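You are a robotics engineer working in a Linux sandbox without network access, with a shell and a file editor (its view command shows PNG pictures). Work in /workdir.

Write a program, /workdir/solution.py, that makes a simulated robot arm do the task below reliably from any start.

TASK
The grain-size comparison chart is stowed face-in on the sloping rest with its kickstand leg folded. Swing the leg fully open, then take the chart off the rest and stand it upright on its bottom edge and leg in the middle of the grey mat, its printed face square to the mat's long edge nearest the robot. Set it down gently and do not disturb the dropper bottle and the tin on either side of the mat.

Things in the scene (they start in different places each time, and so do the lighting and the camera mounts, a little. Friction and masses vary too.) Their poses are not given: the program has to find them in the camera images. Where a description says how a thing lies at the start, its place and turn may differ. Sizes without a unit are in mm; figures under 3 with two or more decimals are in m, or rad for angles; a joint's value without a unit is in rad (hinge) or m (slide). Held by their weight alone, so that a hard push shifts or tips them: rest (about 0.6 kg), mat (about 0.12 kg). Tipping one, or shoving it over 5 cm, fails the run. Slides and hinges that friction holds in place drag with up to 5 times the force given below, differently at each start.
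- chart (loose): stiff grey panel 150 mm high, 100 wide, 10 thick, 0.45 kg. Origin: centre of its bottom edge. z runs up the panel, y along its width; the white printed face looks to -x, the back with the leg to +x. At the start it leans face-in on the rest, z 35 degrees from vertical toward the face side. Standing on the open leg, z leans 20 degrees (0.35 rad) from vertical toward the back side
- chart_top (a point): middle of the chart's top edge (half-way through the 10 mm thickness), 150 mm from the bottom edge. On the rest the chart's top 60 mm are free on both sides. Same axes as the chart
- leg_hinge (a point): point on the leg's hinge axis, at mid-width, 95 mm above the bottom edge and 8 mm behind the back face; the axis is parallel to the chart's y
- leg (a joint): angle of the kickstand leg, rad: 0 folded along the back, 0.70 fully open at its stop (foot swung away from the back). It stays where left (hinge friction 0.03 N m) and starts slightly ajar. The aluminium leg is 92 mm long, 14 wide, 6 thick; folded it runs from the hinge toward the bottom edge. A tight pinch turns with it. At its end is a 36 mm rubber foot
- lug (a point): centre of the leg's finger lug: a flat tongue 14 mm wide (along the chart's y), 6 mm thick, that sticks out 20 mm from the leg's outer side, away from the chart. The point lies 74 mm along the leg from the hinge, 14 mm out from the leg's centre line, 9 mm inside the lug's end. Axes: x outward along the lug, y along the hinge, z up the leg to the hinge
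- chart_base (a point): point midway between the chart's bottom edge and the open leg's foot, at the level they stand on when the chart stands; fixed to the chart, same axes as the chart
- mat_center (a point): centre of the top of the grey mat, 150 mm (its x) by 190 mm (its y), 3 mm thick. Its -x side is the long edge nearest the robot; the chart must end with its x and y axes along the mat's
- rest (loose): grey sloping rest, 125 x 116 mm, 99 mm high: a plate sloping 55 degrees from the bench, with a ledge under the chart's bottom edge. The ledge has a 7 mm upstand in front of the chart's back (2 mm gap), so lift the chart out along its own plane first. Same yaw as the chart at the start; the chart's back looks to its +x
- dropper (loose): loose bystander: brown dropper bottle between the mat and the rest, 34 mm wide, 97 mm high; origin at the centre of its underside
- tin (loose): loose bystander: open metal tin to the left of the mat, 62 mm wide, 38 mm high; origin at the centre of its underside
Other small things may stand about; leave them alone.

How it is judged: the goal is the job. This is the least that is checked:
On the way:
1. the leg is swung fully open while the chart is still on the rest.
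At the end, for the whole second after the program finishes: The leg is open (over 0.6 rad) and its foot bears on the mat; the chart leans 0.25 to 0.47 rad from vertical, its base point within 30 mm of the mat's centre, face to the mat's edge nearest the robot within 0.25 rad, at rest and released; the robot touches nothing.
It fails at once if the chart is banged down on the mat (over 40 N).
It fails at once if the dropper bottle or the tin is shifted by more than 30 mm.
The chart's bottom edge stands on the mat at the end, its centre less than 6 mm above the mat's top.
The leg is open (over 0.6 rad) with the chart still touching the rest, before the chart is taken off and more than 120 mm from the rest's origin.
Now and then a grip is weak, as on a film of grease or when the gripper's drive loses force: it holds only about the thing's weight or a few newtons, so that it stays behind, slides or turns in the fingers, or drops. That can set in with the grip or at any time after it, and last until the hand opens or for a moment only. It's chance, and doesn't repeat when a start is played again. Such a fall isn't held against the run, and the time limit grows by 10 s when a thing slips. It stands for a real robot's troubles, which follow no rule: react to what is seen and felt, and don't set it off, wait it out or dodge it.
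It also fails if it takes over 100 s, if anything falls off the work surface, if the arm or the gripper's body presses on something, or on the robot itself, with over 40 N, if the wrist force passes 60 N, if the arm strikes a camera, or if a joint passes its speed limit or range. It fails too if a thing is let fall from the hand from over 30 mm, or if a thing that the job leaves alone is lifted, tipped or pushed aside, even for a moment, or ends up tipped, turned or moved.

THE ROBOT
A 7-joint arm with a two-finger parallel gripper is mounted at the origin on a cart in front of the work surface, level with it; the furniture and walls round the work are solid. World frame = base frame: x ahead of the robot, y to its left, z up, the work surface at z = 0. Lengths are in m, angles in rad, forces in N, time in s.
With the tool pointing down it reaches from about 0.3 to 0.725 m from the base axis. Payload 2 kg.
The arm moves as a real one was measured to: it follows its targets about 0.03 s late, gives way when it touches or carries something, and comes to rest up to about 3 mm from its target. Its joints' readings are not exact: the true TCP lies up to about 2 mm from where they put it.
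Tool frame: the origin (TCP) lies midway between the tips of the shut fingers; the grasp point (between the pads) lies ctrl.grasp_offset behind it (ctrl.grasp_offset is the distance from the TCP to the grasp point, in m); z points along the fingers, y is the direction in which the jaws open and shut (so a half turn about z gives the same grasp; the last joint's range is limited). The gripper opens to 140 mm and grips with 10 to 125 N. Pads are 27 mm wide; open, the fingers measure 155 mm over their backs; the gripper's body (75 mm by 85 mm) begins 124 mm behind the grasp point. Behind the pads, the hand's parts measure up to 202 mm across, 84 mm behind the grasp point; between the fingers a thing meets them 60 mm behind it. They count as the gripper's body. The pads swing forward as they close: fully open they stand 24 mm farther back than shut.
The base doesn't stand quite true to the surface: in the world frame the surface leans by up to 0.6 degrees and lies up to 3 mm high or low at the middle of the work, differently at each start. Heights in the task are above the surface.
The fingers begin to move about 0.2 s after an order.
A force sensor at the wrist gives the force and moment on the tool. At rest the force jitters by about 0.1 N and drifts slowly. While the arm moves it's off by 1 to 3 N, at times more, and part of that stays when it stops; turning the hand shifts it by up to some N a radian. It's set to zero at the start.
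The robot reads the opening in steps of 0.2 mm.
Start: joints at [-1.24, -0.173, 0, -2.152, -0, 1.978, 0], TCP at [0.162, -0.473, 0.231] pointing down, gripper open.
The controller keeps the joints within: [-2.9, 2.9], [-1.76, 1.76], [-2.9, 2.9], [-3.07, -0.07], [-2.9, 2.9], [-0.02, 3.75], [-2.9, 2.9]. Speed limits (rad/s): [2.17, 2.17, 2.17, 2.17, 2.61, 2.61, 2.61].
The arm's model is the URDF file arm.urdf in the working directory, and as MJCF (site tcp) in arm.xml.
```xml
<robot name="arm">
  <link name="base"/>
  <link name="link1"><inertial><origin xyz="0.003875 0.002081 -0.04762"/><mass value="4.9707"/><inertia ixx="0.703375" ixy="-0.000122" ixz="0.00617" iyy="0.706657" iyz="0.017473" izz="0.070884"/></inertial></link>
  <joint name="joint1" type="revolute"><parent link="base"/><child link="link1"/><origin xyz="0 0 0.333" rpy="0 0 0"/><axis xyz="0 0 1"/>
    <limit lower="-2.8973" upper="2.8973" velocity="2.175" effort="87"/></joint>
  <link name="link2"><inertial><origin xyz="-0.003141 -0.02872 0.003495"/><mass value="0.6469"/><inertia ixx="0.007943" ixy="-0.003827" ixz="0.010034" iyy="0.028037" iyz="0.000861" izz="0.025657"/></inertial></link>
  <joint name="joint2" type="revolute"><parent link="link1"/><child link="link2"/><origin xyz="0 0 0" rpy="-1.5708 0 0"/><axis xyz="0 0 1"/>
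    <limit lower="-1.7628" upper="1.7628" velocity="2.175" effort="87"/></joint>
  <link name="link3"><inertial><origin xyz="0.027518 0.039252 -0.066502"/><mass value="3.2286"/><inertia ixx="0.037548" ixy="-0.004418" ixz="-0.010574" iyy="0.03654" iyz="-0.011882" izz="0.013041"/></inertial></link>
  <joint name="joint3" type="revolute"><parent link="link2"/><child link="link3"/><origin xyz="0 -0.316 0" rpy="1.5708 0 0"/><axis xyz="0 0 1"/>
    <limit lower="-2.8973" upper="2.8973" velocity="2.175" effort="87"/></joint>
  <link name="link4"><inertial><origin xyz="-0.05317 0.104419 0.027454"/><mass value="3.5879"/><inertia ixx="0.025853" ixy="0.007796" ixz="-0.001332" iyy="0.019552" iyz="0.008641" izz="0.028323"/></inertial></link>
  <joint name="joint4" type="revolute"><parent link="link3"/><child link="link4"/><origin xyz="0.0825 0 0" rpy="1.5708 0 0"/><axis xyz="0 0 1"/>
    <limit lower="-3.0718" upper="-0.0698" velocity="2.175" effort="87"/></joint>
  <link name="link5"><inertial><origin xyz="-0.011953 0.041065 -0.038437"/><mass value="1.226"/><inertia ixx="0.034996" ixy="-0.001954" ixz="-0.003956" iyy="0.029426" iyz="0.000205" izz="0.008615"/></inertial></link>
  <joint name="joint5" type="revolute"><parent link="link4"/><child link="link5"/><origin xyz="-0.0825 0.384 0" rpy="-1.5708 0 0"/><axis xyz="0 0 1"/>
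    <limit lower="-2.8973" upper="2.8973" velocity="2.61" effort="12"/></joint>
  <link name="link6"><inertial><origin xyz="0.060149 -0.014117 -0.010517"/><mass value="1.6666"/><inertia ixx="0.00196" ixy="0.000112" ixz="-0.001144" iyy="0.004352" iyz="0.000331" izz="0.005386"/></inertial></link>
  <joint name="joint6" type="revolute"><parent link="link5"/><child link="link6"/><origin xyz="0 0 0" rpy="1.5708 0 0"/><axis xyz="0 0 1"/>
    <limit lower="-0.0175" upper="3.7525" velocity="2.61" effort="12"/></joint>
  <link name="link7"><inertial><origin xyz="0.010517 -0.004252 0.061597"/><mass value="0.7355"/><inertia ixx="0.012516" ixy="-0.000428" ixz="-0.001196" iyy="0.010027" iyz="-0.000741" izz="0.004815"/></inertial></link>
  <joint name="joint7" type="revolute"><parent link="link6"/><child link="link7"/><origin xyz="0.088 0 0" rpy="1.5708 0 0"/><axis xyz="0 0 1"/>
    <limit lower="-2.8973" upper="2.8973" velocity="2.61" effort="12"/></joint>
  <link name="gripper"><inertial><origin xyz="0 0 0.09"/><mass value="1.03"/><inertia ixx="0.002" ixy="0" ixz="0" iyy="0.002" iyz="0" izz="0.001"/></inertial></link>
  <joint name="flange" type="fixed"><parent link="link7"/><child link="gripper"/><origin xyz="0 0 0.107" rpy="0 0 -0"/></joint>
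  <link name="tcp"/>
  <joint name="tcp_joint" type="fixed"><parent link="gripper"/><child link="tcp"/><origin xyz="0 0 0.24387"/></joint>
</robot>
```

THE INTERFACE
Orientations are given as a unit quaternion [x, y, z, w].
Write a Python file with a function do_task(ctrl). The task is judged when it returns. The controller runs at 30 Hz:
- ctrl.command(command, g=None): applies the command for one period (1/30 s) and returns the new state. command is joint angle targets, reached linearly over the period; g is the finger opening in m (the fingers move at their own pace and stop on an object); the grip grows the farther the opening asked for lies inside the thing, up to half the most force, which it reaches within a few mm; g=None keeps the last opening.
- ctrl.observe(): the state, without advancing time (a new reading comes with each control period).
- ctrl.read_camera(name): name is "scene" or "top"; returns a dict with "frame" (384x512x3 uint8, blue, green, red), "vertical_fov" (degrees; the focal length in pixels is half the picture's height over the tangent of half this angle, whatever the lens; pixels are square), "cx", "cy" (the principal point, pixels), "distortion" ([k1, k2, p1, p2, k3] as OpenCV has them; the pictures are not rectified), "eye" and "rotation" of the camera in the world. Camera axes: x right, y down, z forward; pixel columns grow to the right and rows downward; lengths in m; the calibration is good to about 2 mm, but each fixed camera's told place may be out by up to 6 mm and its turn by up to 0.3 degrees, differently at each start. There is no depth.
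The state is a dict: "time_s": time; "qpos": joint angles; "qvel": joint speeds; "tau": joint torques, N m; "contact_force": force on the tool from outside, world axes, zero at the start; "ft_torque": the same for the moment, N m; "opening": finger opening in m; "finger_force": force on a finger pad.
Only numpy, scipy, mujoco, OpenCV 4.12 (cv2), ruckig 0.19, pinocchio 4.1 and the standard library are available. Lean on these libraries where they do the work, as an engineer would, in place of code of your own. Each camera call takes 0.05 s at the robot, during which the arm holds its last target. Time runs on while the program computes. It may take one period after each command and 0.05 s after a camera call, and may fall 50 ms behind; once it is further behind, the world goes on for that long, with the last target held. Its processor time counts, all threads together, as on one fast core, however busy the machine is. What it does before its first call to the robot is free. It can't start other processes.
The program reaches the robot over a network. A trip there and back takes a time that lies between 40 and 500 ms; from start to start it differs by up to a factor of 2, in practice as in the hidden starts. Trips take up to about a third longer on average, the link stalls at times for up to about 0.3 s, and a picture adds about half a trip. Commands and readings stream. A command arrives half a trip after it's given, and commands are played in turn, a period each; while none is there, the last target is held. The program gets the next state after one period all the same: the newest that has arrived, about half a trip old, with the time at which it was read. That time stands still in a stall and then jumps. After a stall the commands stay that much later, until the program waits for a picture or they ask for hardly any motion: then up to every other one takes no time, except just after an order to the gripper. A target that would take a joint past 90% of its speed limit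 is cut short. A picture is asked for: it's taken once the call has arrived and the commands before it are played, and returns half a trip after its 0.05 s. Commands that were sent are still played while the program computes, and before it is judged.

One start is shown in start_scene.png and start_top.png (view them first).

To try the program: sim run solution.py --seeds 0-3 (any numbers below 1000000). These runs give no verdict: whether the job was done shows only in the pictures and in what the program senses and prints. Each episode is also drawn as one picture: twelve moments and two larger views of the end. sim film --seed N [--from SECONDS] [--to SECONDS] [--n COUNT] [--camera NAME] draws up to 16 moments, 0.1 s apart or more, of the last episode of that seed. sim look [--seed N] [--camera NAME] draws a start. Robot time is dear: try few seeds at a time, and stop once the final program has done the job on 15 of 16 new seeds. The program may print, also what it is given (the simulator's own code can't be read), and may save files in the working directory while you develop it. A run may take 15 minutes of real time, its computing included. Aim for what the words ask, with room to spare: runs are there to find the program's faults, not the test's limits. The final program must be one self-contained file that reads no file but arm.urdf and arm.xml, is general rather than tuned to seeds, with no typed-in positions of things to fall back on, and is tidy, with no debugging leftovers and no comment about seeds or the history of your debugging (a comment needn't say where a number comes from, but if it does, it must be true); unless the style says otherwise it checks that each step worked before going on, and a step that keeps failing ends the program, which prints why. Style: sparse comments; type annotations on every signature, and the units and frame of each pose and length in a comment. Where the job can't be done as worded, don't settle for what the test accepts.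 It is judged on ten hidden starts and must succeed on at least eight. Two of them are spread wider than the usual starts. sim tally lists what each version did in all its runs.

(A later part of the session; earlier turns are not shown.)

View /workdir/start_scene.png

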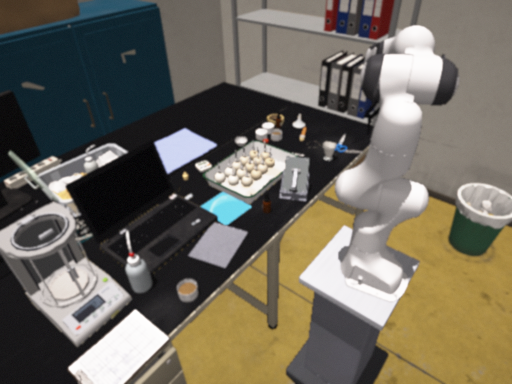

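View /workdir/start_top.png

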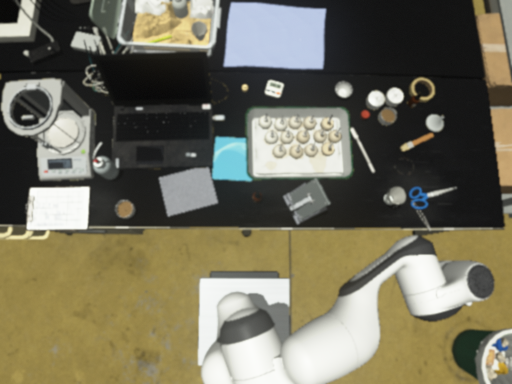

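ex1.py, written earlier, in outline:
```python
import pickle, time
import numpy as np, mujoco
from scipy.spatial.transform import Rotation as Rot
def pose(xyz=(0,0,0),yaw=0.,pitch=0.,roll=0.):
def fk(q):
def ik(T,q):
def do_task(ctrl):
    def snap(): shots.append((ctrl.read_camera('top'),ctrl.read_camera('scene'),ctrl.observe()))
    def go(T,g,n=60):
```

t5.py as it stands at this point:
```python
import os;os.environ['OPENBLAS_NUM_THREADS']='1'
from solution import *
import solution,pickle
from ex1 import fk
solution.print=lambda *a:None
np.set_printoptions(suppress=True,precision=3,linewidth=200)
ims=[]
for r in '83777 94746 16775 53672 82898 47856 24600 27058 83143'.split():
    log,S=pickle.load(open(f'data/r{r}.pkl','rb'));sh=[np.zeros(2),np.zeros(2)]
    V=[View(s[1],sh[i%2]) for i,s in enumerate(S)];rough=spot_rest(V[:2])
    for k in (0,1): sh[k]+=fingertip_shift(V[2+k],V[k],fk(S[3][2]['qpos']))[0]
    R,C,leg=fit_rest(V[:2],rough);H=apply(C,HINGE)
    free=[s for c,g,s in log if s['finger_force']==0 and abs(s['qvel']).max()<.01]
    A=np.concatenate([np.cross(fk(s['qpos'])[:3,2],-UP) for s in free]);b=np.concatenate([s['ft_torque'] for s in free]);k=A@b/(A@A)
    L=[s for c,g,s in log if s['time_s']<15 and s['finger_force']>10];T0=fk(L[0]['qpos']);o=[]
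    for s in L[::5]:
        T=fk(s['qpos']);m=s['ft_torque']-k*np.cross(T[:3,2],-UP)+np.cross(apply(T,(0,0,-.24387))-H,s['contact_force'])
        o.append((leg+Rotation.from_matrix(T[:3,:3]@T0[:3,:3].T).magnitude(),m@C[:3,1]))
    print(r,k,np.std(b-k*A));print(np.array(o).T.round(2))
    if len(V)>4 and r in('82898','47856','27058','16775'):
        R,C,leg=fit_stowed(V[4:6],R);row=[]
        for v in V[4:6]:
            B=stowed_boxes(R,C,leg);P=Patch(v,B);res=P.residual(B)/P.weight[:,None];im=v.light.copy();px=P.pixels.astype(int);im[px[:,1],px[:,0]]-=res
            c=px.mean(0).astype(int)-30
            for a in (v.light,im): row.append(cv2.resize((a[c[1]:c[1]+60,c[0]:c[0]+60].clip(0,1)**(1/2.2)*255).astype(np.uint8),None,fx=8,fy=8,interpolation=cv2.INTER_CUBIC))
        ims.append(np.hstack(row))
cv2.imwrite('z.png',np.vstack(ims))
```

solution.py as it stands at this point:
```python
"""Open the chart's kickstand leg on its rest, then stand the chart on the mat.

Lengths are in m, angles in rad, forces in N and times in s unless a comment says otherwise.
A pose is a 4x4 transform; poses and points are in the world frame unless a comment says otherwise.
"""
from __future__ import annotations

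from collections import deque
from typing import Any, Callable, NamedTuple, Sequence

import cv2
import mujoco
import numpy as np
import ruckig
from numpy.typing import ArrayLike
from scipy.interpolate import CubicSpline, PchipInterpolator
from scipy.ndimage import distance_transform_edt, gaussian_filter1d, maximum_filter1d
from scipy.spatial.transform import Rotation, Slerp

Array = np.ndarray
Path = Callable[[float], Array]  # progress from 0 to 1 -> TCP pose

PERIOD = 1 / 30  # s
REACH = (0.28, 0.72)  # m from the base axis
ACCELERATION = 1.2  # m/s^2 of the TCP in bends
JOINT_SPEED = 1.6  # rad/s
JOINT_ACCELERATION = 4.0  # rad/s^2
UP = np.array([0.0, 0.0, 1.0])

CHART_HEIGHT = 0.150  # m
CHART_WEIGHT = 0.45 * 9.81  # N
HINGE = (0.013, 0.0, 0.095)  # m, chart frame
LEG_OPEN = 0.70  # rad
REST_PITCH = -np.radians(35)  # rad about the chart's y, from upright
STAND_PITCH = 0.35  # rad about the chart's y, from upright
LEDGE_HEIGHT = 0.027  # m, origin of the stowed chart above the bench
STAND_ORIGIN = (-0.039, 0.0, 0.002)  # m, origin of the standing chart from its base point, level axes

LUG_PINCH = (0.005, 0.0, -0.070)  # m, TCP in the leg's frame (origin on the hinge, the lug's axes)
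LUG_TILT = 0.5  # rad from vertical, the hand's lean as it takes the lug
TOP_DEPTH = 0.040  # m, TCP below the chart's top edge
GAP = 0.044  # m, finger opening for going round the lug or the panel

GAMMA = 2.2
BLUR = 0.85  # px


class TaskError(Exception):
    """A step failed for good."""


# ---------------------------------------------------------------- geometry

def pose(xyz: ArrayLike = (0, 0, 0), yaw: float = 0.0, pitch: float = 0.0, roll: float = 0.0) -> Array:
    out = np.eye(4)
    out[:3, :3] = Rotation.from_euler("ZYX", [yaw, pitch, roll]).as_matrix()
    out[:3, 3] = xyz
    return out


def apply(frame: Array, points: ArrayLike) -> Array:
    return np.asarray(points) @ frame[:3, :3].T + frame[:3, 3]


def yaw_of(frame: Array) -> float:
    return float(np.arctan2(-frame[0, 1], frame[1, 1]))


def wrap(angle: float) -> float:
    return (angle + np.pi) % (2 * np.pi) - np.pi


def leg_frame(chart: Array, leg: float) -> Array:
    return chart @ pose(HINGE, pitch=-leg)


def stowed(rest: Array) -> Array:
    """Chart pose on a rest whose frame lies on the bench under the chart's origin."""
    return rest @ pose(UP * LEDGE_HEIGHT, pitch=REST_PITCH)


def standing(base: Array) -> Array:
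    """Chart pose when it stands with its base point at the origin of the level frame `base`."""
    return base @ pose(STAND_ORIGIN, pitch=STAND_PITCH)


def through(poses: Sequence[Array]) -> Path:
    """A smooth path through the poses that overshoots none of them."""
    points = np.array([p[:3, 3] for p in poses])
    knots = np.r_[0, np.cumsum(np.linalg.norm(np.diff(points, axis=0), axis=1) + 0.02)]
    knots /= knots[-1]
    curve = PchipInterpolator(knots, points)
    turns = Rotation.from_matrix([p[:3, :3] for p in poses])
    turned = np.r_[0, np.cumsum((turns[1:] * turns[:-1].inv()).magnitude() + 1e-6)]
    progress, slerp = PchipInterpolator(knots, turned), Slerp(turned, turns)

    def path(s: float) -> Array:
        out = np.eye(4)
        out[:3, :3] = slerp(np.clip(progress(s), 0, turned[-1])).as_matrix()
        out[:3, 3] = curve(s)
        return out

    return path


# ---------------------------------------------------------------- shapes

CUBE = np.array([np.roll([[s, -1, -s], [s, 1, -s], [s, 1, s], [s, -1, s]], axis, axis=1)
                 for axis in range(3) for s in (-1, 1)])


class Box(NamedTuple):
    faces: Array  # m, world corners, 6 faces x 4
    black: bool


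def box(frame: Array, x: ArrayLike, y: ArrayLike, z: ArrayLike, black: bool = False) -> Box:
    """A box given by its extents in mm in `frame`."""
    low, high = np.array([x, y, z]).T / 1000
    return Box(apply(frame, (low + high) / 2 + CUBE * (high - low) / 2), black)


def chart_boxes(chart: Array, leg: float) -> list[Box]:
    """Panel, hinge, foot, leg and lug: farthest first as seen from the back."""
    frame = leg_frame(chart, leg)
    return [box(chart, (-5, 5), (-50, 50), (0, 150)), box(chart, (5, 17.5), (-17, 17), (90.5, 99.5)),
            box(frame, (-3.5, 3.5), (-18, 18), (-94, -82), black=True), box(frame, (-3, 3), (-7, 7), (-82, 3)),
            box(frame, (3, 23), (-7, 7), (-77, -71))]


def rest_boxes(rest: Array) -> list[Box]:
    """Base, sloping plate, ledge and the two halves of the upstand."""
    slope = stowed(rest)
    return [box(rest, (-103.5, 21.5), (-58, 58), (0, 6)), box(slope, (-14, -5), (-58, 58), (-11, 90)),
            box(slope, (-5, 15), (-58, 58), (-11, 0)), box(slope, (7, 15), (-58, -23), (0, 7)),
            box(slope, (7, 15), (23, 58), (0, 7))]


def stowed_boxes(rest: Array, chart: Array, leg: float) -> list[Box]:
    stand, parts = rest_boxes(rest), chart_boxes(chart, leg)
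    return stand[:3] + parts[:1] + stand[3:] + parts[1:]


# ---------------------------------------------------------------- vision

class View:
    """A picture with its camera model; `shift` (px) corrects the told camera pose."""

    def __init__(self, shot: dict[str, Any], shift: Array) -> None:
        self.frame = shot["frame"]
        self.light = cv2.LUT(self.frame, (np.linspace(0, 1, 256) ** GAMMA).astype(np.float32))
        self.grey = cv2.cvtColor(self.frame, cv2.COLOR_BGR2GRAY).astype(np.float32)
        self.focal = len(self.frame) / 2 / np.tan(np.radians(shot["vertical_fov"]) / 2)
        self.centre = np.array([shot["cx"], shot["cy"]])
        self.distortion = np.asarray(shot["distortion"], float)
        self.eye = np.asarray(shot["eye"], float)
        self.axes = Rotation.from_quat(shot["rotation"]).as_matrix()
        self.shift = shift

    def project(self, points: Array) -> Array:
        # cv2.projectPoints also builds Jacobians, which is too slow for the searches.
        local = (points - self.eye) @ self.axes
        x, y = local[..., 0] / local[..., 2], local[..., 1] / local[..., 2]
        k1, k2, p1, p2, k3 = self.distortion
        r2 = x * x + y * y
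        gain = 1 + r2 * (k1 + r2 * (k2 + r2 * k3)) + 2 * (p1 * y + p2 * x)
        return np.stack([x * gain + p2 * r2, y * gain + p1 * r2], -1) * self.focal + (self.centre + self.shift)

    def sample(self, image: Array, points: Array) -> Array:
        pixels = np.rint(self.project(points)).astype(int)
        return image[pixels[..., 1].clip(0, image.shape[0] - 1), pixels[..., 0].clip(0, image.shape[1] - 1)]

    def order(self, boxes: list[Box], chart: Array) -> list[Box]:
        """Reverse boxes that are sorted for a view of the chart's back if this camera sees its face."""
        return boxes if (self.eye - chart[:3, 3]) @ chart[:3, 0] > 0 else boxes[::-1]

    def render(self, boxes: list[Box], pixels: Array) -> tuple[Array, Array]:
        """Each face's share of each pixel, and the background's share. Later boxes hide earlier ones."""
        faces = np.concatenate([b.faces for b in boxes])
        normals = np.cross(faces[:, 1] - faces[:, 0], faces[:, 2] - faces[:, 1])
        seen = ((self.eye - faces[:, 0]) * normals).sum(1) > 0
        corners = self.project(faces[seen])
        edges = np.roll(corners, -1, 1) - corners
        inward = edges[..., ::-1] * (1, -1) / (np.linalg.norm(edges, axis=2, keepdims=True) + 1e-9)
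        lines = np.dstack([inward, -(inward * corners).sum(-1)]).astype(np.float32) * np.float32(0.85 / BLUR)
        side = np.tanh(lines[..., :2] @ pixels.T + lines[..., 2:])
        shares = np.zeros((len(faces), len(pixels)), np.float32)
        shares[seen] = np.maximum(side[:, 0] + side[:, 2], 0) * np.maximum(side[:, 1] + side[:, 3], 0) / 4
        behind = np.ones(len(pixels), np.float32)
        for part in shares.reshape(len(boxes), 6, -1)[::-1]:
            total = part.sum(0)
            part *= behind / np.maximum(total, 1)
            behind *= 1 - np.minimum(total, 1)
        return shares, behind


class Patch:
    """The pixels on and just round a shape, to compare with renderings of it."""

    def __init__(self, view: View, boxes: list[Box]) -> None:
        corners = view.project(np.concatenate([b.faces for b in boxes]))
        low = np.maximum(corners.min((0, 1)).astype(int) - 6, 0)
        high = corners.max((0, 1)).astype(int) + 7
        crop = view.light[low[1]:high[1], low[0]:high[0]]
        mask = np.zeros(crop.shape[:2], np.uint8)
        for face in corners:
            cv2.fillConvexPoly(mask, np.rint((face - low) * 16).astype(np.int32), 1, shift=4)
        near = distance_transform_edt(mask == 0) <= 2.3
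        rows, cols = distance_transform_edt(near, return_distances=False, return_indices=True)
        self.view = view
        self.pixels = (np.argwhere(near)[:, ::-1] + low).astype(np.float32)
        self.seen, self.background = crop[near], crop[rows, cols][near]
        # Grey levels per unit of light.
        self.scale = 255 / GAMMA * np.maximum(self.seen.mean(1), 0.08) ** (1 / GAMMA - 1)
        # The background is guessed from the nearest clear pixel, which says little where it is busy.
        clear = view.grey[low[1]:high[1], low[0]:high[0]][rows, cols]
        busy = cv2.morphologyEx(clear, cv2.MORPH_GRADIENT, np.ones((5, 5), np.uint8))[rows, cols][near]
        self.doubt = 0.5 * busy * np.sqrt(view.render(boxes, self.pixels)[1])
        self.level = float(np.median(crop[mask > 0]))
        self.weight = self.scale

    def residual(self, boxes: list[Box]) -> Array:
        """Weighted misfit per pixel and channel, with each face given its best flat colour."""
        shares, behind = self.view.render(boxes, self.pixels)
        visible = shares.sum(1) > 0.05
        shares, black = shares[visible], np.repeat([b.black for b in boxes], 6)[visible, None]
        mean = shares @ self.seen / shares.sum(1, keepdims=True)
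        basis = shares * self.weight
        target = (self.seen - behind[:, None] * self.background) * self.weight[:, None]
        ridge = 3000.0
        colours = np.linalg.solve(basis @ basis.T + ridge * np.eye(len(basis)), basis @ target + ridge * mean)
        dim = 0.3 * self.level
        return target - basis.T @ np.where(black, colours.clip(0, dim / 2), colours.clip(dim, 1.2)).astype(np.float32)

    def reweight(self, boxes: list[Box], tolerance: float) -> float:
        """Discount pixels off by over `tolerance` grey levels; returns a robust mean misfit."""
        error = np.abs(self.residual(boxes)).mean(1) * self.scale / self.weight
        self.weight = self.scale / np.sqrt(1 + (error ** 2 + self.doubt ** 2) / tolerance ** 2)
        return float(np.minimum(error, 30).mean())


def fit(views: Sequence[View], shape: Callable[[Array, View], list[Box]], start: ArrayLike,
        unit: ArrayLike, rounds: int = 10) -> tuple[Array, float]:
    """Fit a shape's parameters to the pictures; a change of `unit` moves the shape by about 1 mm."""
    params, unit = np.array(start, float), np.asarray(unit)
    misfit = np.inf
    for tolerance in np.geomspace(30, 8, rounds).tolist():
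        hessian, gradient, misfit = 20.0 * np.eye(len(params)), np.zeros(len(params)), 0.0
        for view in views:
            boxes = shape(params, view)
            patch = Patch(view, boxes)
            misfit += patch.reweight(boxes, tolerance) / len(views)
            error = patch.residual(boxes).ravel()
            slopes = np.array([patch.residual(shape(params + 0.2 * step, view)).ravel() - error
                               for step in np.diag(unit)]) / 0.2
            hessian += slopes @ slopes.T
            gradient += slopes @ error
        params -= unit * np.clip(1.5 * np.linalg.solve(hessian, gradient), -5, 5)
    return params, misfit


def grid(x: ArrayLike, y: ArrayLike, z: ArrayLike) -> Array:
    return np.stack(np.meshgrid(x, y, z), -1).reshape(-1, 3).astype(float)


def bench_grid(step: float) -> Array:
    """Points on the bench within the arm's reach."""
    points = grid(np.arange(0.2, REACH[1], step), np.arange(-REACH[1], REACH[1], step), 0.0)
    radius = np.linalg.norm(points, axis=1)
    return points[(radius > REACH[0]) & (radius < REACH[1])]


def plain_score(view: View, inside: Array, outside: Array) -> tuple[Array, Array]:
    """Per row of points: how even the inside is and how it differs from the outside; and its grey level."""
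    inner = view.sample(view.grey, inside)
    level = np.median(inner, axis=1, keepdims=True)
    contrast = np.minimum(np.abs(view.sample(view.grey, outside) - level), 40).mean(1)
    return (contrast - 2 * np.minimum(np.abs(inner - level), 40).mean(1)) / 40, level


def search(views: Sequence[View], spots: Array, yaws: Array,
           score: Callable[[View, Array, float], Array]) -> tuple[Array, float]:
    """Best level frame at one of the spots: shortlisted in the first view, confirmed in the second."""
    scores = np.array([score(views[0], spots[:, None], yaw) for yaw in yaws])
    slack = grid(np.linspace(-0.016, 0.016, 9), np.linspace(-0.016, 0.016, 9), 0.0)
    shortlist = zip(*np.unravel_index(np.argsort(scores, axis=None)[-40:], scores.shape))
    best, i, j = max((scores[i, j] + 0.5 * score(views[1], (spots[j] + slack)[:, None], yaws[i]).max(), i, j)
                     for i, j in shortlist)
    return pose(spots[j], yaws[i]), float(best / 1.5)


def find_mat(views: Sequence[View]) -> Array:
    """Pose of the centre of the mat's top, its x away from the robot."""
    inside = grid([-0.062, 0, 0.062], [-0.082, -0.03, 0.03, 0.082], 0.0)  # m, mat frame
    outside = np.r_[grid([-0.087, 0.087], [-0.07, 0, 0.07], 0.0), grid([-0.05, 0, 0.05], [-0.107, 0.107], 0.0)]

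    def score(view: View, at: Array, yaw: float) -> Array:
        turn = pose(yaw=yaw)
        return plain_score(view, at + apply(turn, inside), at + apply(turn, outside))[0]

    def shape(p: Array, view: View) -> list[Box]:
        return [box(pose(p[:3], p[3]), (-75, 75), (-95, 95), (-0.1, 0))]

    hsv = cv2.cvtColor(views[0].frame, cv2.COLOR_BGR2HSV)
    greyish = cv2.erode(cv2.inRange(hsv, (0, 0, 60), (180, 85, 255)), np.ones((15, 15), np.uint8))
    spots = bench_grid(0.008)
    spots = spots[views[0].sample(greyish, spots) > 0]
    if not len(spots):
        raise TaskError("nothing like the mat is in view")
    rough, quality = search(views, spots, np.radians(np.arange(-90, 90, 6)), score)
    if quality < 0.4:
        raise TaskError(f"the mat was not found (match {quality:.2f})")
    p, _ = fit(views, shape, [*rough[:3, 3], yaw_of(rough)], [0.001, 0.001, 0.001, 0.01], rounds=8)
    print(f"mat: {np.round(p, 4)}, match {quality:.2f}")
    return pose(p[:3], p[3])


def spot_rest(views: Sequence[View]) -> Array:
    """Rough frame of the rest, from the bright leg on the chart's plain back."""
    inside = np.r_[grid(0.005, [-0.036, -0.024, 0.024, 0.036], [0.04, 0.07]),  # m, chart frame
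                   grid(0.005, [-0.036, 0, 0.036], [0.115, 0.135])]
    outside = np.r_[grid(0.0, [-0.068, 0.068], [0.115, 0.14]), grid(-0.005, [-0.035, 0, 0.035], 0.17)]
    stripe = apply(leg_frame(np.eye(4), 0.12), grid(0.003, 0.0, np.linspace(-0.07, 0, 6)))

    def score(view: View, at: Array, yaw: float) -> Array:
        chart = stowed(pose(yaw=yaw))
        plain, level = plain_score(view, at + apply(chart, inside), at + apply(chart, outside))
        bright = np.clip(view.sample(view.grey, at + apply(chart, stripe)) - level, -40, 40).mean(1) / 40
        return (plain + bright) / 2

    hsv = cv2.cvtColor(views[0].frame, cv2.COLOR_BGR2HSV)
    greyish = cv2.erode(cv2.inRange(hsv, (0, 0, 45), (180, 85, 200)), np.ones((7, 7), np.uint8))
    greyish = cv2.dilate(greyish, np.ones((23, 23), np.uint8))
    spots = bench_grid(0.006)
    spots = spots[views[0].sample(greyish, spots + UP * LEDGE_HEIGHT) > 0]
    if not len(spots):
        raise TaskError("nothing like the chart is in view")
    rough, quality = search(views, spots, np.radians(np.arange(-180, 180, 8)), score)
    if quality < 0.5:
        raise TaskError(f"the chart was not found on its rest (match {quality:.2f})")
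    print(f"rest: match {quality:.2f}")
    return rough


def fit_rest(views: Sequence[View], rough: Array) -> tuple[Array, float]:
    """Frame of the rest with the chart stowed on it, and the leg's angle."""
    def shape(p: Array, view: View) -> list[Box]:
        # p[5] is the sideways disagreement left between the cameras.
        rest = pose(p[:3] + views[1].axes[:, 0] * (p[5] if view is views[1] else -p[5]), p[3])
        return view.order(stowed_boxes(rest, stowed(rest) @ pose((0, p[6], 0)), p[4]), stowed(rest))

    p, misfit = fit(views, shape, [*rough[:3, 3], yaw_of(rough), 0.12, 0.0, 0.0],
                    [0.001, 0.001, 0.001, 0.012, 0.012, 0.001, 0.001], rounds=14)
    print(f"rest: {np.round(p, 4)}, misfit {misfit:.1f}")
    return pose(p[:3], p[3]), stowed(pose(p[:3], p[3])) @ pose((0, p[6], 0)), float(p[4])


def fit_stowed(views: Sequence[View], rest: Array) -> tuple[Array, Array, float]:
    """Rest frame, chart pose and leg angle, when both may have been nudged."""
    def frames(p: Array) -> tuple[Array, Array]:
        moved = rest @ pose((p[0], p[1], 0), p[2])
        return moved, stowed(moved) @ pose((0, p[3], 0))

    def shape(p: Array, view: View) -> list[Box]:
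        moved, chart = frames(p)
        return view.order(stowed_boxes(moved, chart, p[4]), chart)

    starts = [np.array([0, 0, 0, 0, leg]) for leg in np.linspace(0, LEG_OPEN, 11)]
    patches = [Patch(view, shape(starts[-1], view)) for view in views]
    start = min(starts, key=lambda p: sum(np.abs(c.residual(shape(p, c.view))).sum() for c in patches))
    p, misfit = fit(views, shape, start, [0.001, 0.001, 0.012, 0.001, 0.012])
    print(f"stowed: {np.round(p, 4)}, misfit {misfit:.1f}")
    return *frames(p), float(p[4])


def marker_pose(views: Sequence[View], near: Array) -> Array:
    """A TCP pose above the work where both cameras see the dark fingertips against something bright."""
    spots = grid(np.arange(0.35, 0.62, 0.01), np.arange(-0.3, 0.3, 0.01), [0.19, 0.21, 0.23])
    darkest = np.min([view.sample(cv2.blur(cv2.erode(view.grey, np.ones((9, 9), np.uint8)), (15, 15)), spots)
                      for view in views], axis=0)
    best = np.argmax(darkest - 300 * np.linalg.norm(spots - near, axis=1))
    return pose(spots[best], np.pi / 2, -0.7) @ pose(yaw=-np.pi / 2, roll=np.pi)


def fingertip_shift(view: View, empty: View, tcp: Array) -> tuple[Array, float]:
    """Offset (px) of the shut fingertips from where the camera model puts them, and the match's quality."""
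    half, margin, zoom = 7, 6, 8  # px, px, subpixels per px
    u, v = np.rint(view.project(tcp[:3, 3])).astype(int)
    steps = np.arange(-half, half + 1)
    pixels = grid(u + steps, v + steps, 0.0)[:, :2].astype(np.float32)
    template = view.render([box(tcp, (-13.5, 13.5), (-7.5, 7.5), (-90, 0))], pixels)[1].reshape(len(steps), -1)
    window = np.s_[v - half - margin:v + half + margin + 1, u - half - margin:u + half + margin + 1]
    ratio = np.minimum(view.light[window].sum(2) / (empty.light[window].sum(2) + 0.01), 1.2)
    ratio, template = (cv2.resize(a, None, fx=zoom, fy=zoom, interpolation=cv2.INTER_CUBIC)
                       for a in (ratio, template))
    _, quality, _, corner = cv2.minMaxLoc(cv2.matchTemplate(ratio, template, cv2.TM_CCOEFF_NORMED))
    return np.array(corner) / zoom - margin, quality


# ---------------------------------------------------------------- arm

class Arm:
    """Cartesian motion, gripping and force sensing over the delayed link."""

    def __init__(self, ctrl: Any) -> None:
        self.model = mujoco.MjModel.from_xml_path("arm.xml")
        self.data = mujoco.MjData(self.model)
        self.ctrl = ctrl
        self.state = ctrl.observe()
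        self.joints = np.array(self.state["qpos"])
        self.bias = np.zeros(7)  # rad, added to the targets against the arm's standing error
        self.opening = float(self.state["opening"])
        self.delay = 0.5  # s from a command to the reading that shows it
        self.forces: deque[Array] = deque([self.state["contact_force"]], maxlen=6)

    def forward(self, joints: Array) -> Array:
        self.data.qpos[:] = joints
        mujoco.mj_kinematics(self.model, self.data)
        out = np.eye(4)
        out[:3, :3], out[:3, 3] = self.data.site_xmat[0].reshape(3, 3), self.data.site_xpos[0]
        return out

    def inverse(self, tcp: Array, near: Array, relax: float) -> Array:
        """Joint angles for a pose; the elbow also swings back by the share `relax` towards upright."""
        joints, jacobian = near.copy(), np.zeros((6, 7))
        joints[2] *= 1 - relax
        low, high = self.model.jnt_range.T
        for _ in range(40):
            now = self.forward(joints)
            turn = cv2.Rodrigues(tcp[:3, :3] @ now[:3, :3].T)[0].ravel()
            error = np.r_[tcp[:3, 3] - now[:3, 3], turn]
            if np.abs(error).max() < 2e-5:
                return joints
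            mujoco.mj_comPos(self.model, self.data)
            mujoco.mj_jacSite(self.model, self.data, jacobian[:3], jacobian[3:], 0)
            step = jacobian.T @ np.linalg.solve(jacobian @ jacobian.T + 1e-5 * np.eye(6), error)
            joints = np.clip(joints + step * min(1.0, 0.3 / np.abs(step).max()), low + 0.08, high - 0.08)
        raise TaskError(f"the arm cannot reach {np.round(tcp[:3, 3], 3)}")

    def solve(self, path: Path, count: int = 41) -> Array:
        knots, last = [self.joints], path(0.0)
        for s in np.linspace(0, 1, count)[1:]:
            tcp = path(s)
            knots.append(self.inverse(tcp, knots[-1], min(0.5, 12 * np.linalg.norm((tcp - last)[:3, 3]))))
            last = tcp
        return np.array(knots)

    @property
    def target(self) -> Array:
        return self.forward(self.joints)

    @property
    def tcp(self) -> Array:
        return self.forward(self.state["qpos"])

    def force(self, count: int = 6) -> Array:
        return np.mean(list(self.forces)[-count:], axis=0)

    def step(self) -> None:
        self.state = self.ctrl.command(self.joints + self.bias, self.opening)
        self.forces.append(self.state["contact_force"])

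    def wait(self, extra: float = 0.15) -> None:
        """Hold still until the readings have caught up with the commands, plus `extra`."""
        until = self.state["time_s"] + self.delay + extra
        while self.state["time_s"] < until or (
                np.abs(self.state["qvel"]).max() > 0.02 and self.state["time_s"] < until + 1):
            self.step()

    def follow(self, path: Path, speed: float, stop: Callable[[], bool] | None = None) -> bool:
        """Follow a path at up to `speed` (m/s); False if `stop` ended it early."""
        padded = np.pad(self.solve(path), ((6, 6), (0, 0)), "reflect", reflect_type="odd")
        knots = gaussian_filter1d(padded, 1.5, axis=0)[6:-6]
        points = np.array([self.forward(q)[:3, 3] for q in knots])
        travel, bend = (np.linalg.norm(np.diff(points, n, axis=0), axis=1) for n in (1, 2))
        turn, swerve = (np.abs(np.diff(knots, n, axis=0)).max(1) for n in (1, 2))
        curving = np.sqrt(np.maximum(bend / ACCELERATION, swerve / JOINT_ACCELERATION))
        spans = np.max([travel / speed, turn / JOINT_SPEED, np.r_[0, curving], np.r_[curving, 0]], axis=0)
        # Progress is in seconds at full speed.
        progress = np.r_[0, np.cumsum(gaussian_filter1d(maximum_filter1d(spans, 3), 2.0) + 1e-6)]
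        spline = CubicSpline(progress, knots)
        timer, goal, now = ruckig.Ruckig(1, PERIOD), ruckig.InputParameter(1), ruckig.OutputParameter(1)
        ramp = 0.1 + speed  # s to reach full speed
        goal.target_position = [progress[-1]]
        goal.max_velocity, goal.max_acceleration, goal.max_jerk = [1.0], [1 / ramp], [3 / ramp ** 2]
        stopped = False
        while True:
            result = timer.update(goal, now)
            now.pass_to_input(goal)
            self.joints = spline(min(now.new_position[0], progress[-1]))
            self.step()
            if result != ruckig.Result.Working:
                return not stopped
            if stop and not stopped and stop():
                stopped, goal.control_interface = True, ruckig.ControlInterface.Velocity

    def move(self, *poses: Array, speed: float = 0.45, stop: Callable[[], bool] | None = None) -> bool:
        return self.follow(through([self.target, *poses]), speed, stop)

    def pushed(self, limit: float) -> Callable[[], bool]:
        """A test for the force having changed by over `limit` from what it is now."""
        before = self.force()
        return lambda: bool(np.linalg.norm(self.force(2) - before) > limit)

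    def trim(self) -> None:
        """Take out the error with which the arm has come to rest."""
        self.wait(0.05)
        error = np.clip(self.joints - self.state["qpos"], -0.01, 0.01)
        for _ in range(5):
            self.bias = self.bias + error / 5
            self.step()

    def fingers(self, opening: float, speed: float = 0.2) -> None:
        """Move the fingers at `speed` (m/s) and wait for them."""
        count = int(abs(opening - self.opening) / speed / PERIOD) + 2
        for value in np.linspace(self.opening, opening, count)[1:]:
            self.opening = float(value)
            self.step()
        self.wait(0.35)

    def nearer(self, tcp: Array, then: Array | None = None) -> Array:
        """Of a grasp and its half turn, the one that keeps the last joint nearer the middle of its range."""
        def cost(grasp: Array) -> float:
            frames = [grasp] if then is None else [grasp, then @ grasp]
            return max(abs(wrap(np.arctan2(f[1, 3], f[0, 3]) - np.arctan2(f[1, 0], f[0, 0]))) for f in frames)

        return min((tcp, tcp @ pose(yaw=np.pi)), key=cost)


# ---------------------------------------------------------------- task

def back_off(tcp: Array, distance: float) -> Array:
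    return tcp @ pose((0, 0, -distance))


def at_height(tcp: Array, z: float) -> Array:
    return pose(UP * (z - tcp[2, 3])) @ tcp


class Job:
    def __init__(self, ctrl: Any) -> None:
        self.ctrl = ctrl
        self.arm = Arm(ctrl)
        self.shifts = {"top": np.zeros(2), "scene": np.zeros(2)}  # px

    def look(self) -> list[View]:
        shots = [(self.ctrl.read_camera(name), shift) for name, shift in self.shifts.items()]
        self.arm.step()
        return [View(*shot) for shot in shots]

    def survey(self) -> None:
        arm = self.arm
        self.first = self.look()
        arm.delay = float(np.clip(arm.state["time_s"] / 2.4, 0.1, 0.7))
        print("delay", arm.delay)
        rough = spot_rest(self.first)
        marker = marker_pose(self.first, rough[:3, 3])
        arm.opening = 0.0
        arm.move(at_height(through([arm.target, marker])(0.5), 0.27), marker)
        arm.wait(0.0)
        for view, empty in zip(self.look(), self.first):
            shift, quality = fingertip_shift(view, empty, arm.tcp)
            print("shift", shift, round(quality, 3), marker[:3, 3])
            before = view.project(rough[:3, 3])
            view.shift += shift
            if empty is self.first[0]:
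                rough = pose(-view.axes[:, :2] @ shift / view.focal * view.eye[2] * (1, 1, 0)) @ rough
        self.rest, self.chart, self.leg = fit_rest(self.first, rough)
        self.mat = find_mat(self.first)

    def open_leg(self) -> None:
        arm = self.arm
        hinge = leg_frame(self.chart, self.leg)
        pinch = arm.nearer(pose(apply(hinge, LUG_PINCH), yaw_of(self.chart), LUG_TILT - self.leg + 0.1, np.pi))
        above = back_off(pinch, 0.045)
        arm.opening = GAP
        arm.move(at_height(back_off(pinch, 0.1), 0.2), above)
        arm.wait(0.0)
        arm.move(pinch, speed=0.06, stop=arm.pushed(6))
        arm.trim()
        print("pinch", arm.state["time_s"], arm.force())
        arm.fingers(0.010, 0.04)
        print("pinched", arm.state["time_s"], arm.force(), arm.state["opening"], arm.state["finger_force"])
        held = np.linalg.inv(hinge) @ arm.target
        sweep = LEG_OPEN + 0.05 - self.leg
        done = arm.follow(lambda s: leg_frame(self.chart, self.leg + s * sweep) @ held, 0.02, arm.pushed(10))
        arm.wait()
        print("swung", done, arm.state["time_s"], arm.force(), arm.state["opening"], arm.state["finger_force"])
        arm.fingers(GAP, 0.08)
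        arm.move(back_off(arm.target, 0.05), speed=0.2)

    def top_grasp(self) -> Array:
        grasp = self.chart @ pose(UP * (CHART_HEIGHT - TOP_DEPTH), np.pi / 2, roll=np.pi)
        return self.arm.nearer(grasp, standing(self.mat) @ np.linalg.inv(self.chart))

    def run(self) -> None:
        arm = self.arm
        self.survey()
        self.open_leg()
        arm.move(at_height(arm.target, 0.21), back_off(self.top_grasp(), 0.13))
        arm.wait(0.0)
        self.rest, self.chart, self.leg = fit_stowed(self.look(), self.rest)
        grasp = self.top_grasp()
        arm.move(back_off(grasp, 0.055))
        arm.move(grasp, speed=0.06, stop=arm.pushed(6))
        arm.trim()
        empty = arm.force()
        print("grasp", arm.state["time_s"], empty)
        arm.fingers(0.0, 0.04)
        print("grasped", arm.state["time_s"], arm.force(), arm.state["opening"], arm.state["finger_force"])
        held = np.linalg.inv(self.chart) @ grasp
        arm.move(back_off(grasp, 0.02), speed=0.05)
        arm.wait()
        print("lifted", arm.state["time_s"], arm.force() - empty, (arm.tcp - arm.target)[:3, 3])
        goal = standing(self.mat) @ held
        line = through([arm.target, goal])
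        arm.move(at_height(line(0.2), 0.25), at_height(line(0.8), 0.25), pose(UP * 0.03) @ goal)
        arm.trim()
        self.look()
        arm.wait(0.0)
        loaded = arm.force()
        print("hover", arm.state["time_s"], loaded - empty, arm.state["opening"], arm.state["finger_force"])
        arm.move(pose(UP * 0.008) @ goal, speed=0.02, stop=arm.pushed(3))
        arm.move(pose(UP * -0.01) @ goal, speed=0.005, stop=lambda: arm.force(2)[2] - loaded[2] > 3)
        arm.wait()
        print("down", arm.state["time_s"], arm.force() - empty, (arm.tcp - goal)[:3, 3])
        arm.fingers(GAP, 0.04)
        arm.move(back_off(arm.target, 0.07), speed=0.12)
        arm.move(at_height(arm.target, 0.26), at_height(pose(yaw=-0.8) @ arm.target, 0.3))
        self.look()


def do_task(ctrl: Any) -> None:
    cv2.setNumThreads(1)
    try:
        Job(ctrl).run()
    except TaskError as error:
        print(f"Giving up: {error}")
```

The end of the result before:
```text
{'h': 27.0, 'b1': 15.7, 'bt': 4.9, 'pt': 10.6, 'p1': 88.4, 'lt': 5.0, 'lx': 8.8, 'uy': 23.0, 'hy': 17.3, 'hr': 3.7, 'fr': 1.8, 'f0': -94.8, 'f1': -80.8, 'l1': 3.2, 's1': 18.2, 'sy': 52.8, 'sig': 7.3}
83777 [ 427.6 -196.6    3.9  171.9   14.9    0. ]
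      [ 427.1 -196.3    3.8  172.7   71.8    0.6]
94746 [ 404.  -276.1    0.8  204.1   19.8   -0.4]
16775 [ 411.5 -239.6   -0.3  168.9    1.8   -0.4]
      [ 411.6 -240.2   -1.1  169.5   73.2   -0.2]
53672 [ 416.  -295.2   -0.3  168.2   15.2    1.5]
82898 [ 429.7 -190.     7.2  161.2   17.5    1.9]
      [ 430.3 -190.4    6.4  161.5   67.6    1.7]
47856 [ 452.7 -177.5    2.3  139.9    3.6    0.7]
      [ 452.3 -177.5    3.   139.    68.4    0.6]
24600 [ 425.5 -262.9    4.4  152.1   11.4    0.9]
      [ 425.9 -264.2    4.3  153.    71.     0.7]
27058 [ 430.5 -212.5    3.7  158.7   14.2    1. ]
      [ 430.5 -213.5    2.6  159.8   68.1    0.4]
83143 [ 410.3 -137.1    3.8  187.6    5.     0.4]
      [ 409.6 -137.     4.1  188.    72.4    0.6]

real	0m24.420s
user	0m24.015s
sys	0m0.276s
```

```bash
cd /workdir; python3 - <<'E'
s=open('solution.py').read()
a=s.index('def chart_boxes');b=s.index('# ---------------------------------------------------------------- vision')
s=s[:a]+'''def chart_boxes(chart: Array, leg: float) -> list[Box]:
    """Print, panel, hinge, foot, leg and lug: farthest first as seen from the back."""
    frame = leg_frame(chart, leg)
    return [box(chart, (-5.1, -5), (-46, 46), (4, 146)), box(chart, (-5, 5), (-50, 50), (0, 150)),
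            box(chart, (5, 17), (-17, 17), (91, 99)), box(frame, (-2, 2), (-18, 18), (-95, -81), black=True),
            box(frame, (-3, 3), (-7, 7), (-81, 3)), box(frame, (3, 23), (-7, 7), (-77, -71))]


def stowed_boxes(rest: Array, chart: Array, leg: float) -> list[Box]:
    """The chart between the rest's body and the two halves of its upstand."""
    slope, parts = stowed(rest), chart_boxes(chart, leg)
    body = [box(rest, (-109, 16), (-58, 58), (0, 5)), box(rest, (-10, 18), (-53, 53), (5, 22)),
            box(slope, (-15, -5), (-58, 58), (-5, 89)), box(slope, (-5, 9), (-58, 58), (-5, 0))]
    upstand = [box(slope, (7, 9), y, (0, 7)) for y in ((-58, -23), (23, 58))]
    return body + parts[1:2] + upstand + parts[2:]


'''+s[b:]
s=s.replace('LEDGE_HEIGHT = 0.027','LEDGE_HEIGHT = 0.028').replace('BLUR = 0.85','BLUR = 0.77')
open('solution.py','w').write(s)
E
sed -i 's/-.24387/-.35087/' t5.py; python3 t5.py; python3 - <<'E'
import pickle,numpy as np
from ex1 import fk
for r in '83777 16775 82898 47856 24600 27058 83143'.split():
    log,S=pickle.load(open(f'data/r{r}.pkl','rb'));A=[];b=[]
    for c,g,s in log:
        if abs(s['qvel']).max()<.01 and (s['finger_force']==0 or (s['finger_force']>55 and s['contact_force'][2]<-3.5)):
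            z=fk(s['qpos'])[:3,2];A.append(np.c_[np.cross(z,[0,0,-1]),np.cross(z,s['contact_force'])*(s['finger_force']>0)]);b.append(s['ft_torque'])
    print(np.linalg.lstsq(np.vstack(A),np.concatenate(b))[0]-[0,.035])
E
```

```text
83777 2.2668081935029654 0.029133255176358935
[[ 0.15  0.15  0.15  0.15  0.15  0.18  0.22  0.27  0.3   0.34  0.4   0.44  0.49  0.53  0.58  0.62  0.67  0.71  0.72  0.72  0.72  0.72]
 [ 0.07  0.04  0.06 -0.02  0.15  0.16  0.23  0.35  0.3   0.55  0.32  0.1   0.27  0.12  0.26  0.18  0.05 -0.06  0.13  0.13  0.08  0.1 ]]
94746 2.2008182147856306 0.02392269082756174
[[ 0.19  0.19  0.19  0.19  0.19  0.21  0.26  0.3   0.35  0.39  0.45  0.5   0.55  0.56  0.64  0.68  0.72  0.74  0.74  0.74  0.74  0.74]
 [-0.07 -0.16 -0.04 -0.14 -0.13  0.2   0.14  0.19  0.16  0.08  0.08  0.29  0.02  0.27  0.21 -0.05 -0.01 -0.06  0.2   0.05  0.16  0.1 ]]
16775 2.2506746200682217 0.027021560322712447
[[ 0.02  0.02  0.02  0.02  0.03  0.06  0.11  0.17  0.22  0.26  0.3   0.35  0.41  0.44  0.5   0.55  0.57  0.64  0.69  0.73  0.73  0.73  0.73  0.73]
 [-0.01 -0.08 -0.07 -0.01  0.19  0.28 -0.22  0.28  0.07 -0.2  -0.04  0.25 -0.06  0.12  0.27  0.02  0.02 -0.25  0.02  0.1   0.39  0.37  0.35  0.37]]
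53672 2.2333748154533777 0.019175393134812153
[[ 0.17  0.17  0.17  0.17  0.21  0.25  0.29  0.35  0.4   0.44  0.49  0.53  0.58  0.63  0.67  0.68  0.68  0.68  0.68]
 [ 0.12  0.01 -0.    0.05  0.36  0.01  0.07  0.29  0.02  0.15  0.09  0.08  0.07  0.03  0.01  0.04  0.04  0.06 -0.  ]]
82898 2.2639984493359395 0.021338343499276574
[[ 0.17  0.17  0.17  0.17  0.18  0.23  0.27  0.32  0.35  0.4   0.44  0.5   0.54  0.6   0.64  0.69  0.72  0.72  0.72  0.72  0.72  0.72]
 [-0.01  0.1   0.05 -0.    0.26 -0.09  0.18  0.16  0.18 -0.01  0.    0.18  0.27  0.09  0.16 -0.1  -0.15  0.26 -0.    0.09  0.09 -0.04]]
47856 2.3027251742109187 0.02575654525584781
[[ 0.03  0.03  0.03  0.03  0.04  0.09  0.14  0.18  0.21  0.27  0.32  0.37  0.41  0.46  0.5   0.55  0.6   0.63  0.69  0.73  0.73  0.73  0.73  0.73]
 [ 0.17  0.14  0.17  0.12  0.46  0.01  0.35  0.42  0.05  0.17  0.34  0.06  0.35  0.37  0.26  0.   -0.07 -0.    0.26 -0.21  0.11  0.13  0.    0.09]]
24600 2.2662327160214155 0.027280139450935544
[[ 0.12  0.12  0.12  0.12  0.14  0.15  0.22  0.27  0.31  0.36  0.41  0.46  0.49  0.55  0.56  0.65  0.68  0.72  0.72  0.72  0.72]
 [-0.05 -0.03  0.08  0.07 -0.4   0.23  0.03 -0.05  0.09  0.06  0.07 -0.14 -0.29  0.07  0.09  0.14 -0.1  -0.14 -0.01  0.01  0.05]]
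27058 2.272436553348743 0.02302971731087816
[[ 0.16  0.16  0.16  0.16  0.17  0.21  0.24  0.29  0.3   0.33  0.4   0.45  0.49  0.54  0.58  0.63  0.68  0.71  0.71  0.71  0.71]
 [ 0.09  0.04  0.07  0.02  0.53 -0.13  0.36  0.06  0.45 -0.03  0.21  0.22  0.18  0.4   0.17  0.13  0.03 -0.3   0.1   0.01 -0.04]]
83143 2.261022357509006 0.028279952484374305
[[ 0.04  0.04  0.04  0.04  0.04  0.05  0.11  0.15  0.19  0.25  0.3   0.35  0.38  0.43  0.48  0.53  0.58  0.63  0.68  0.72  0.73  0.73  0.73]
 [-0.11 -0.09  0.02  0.02  0.05  0.51  0.28 -0.05  0.12  0.44  0.28  0.09  0.17  0.03  0.1   0.17  0.45  0.25  0.18  0.18  0.22  0.32  0.38]]
[2.2867415  0.30179102]
[2.26313097 0.33817114]
[2.28620823 0.29416034]
[2.30740439 0.28847106]
[2.27740147 0.33914283]
[2.27950524 0.30552633]
[2.28918687 0.31751016]
```

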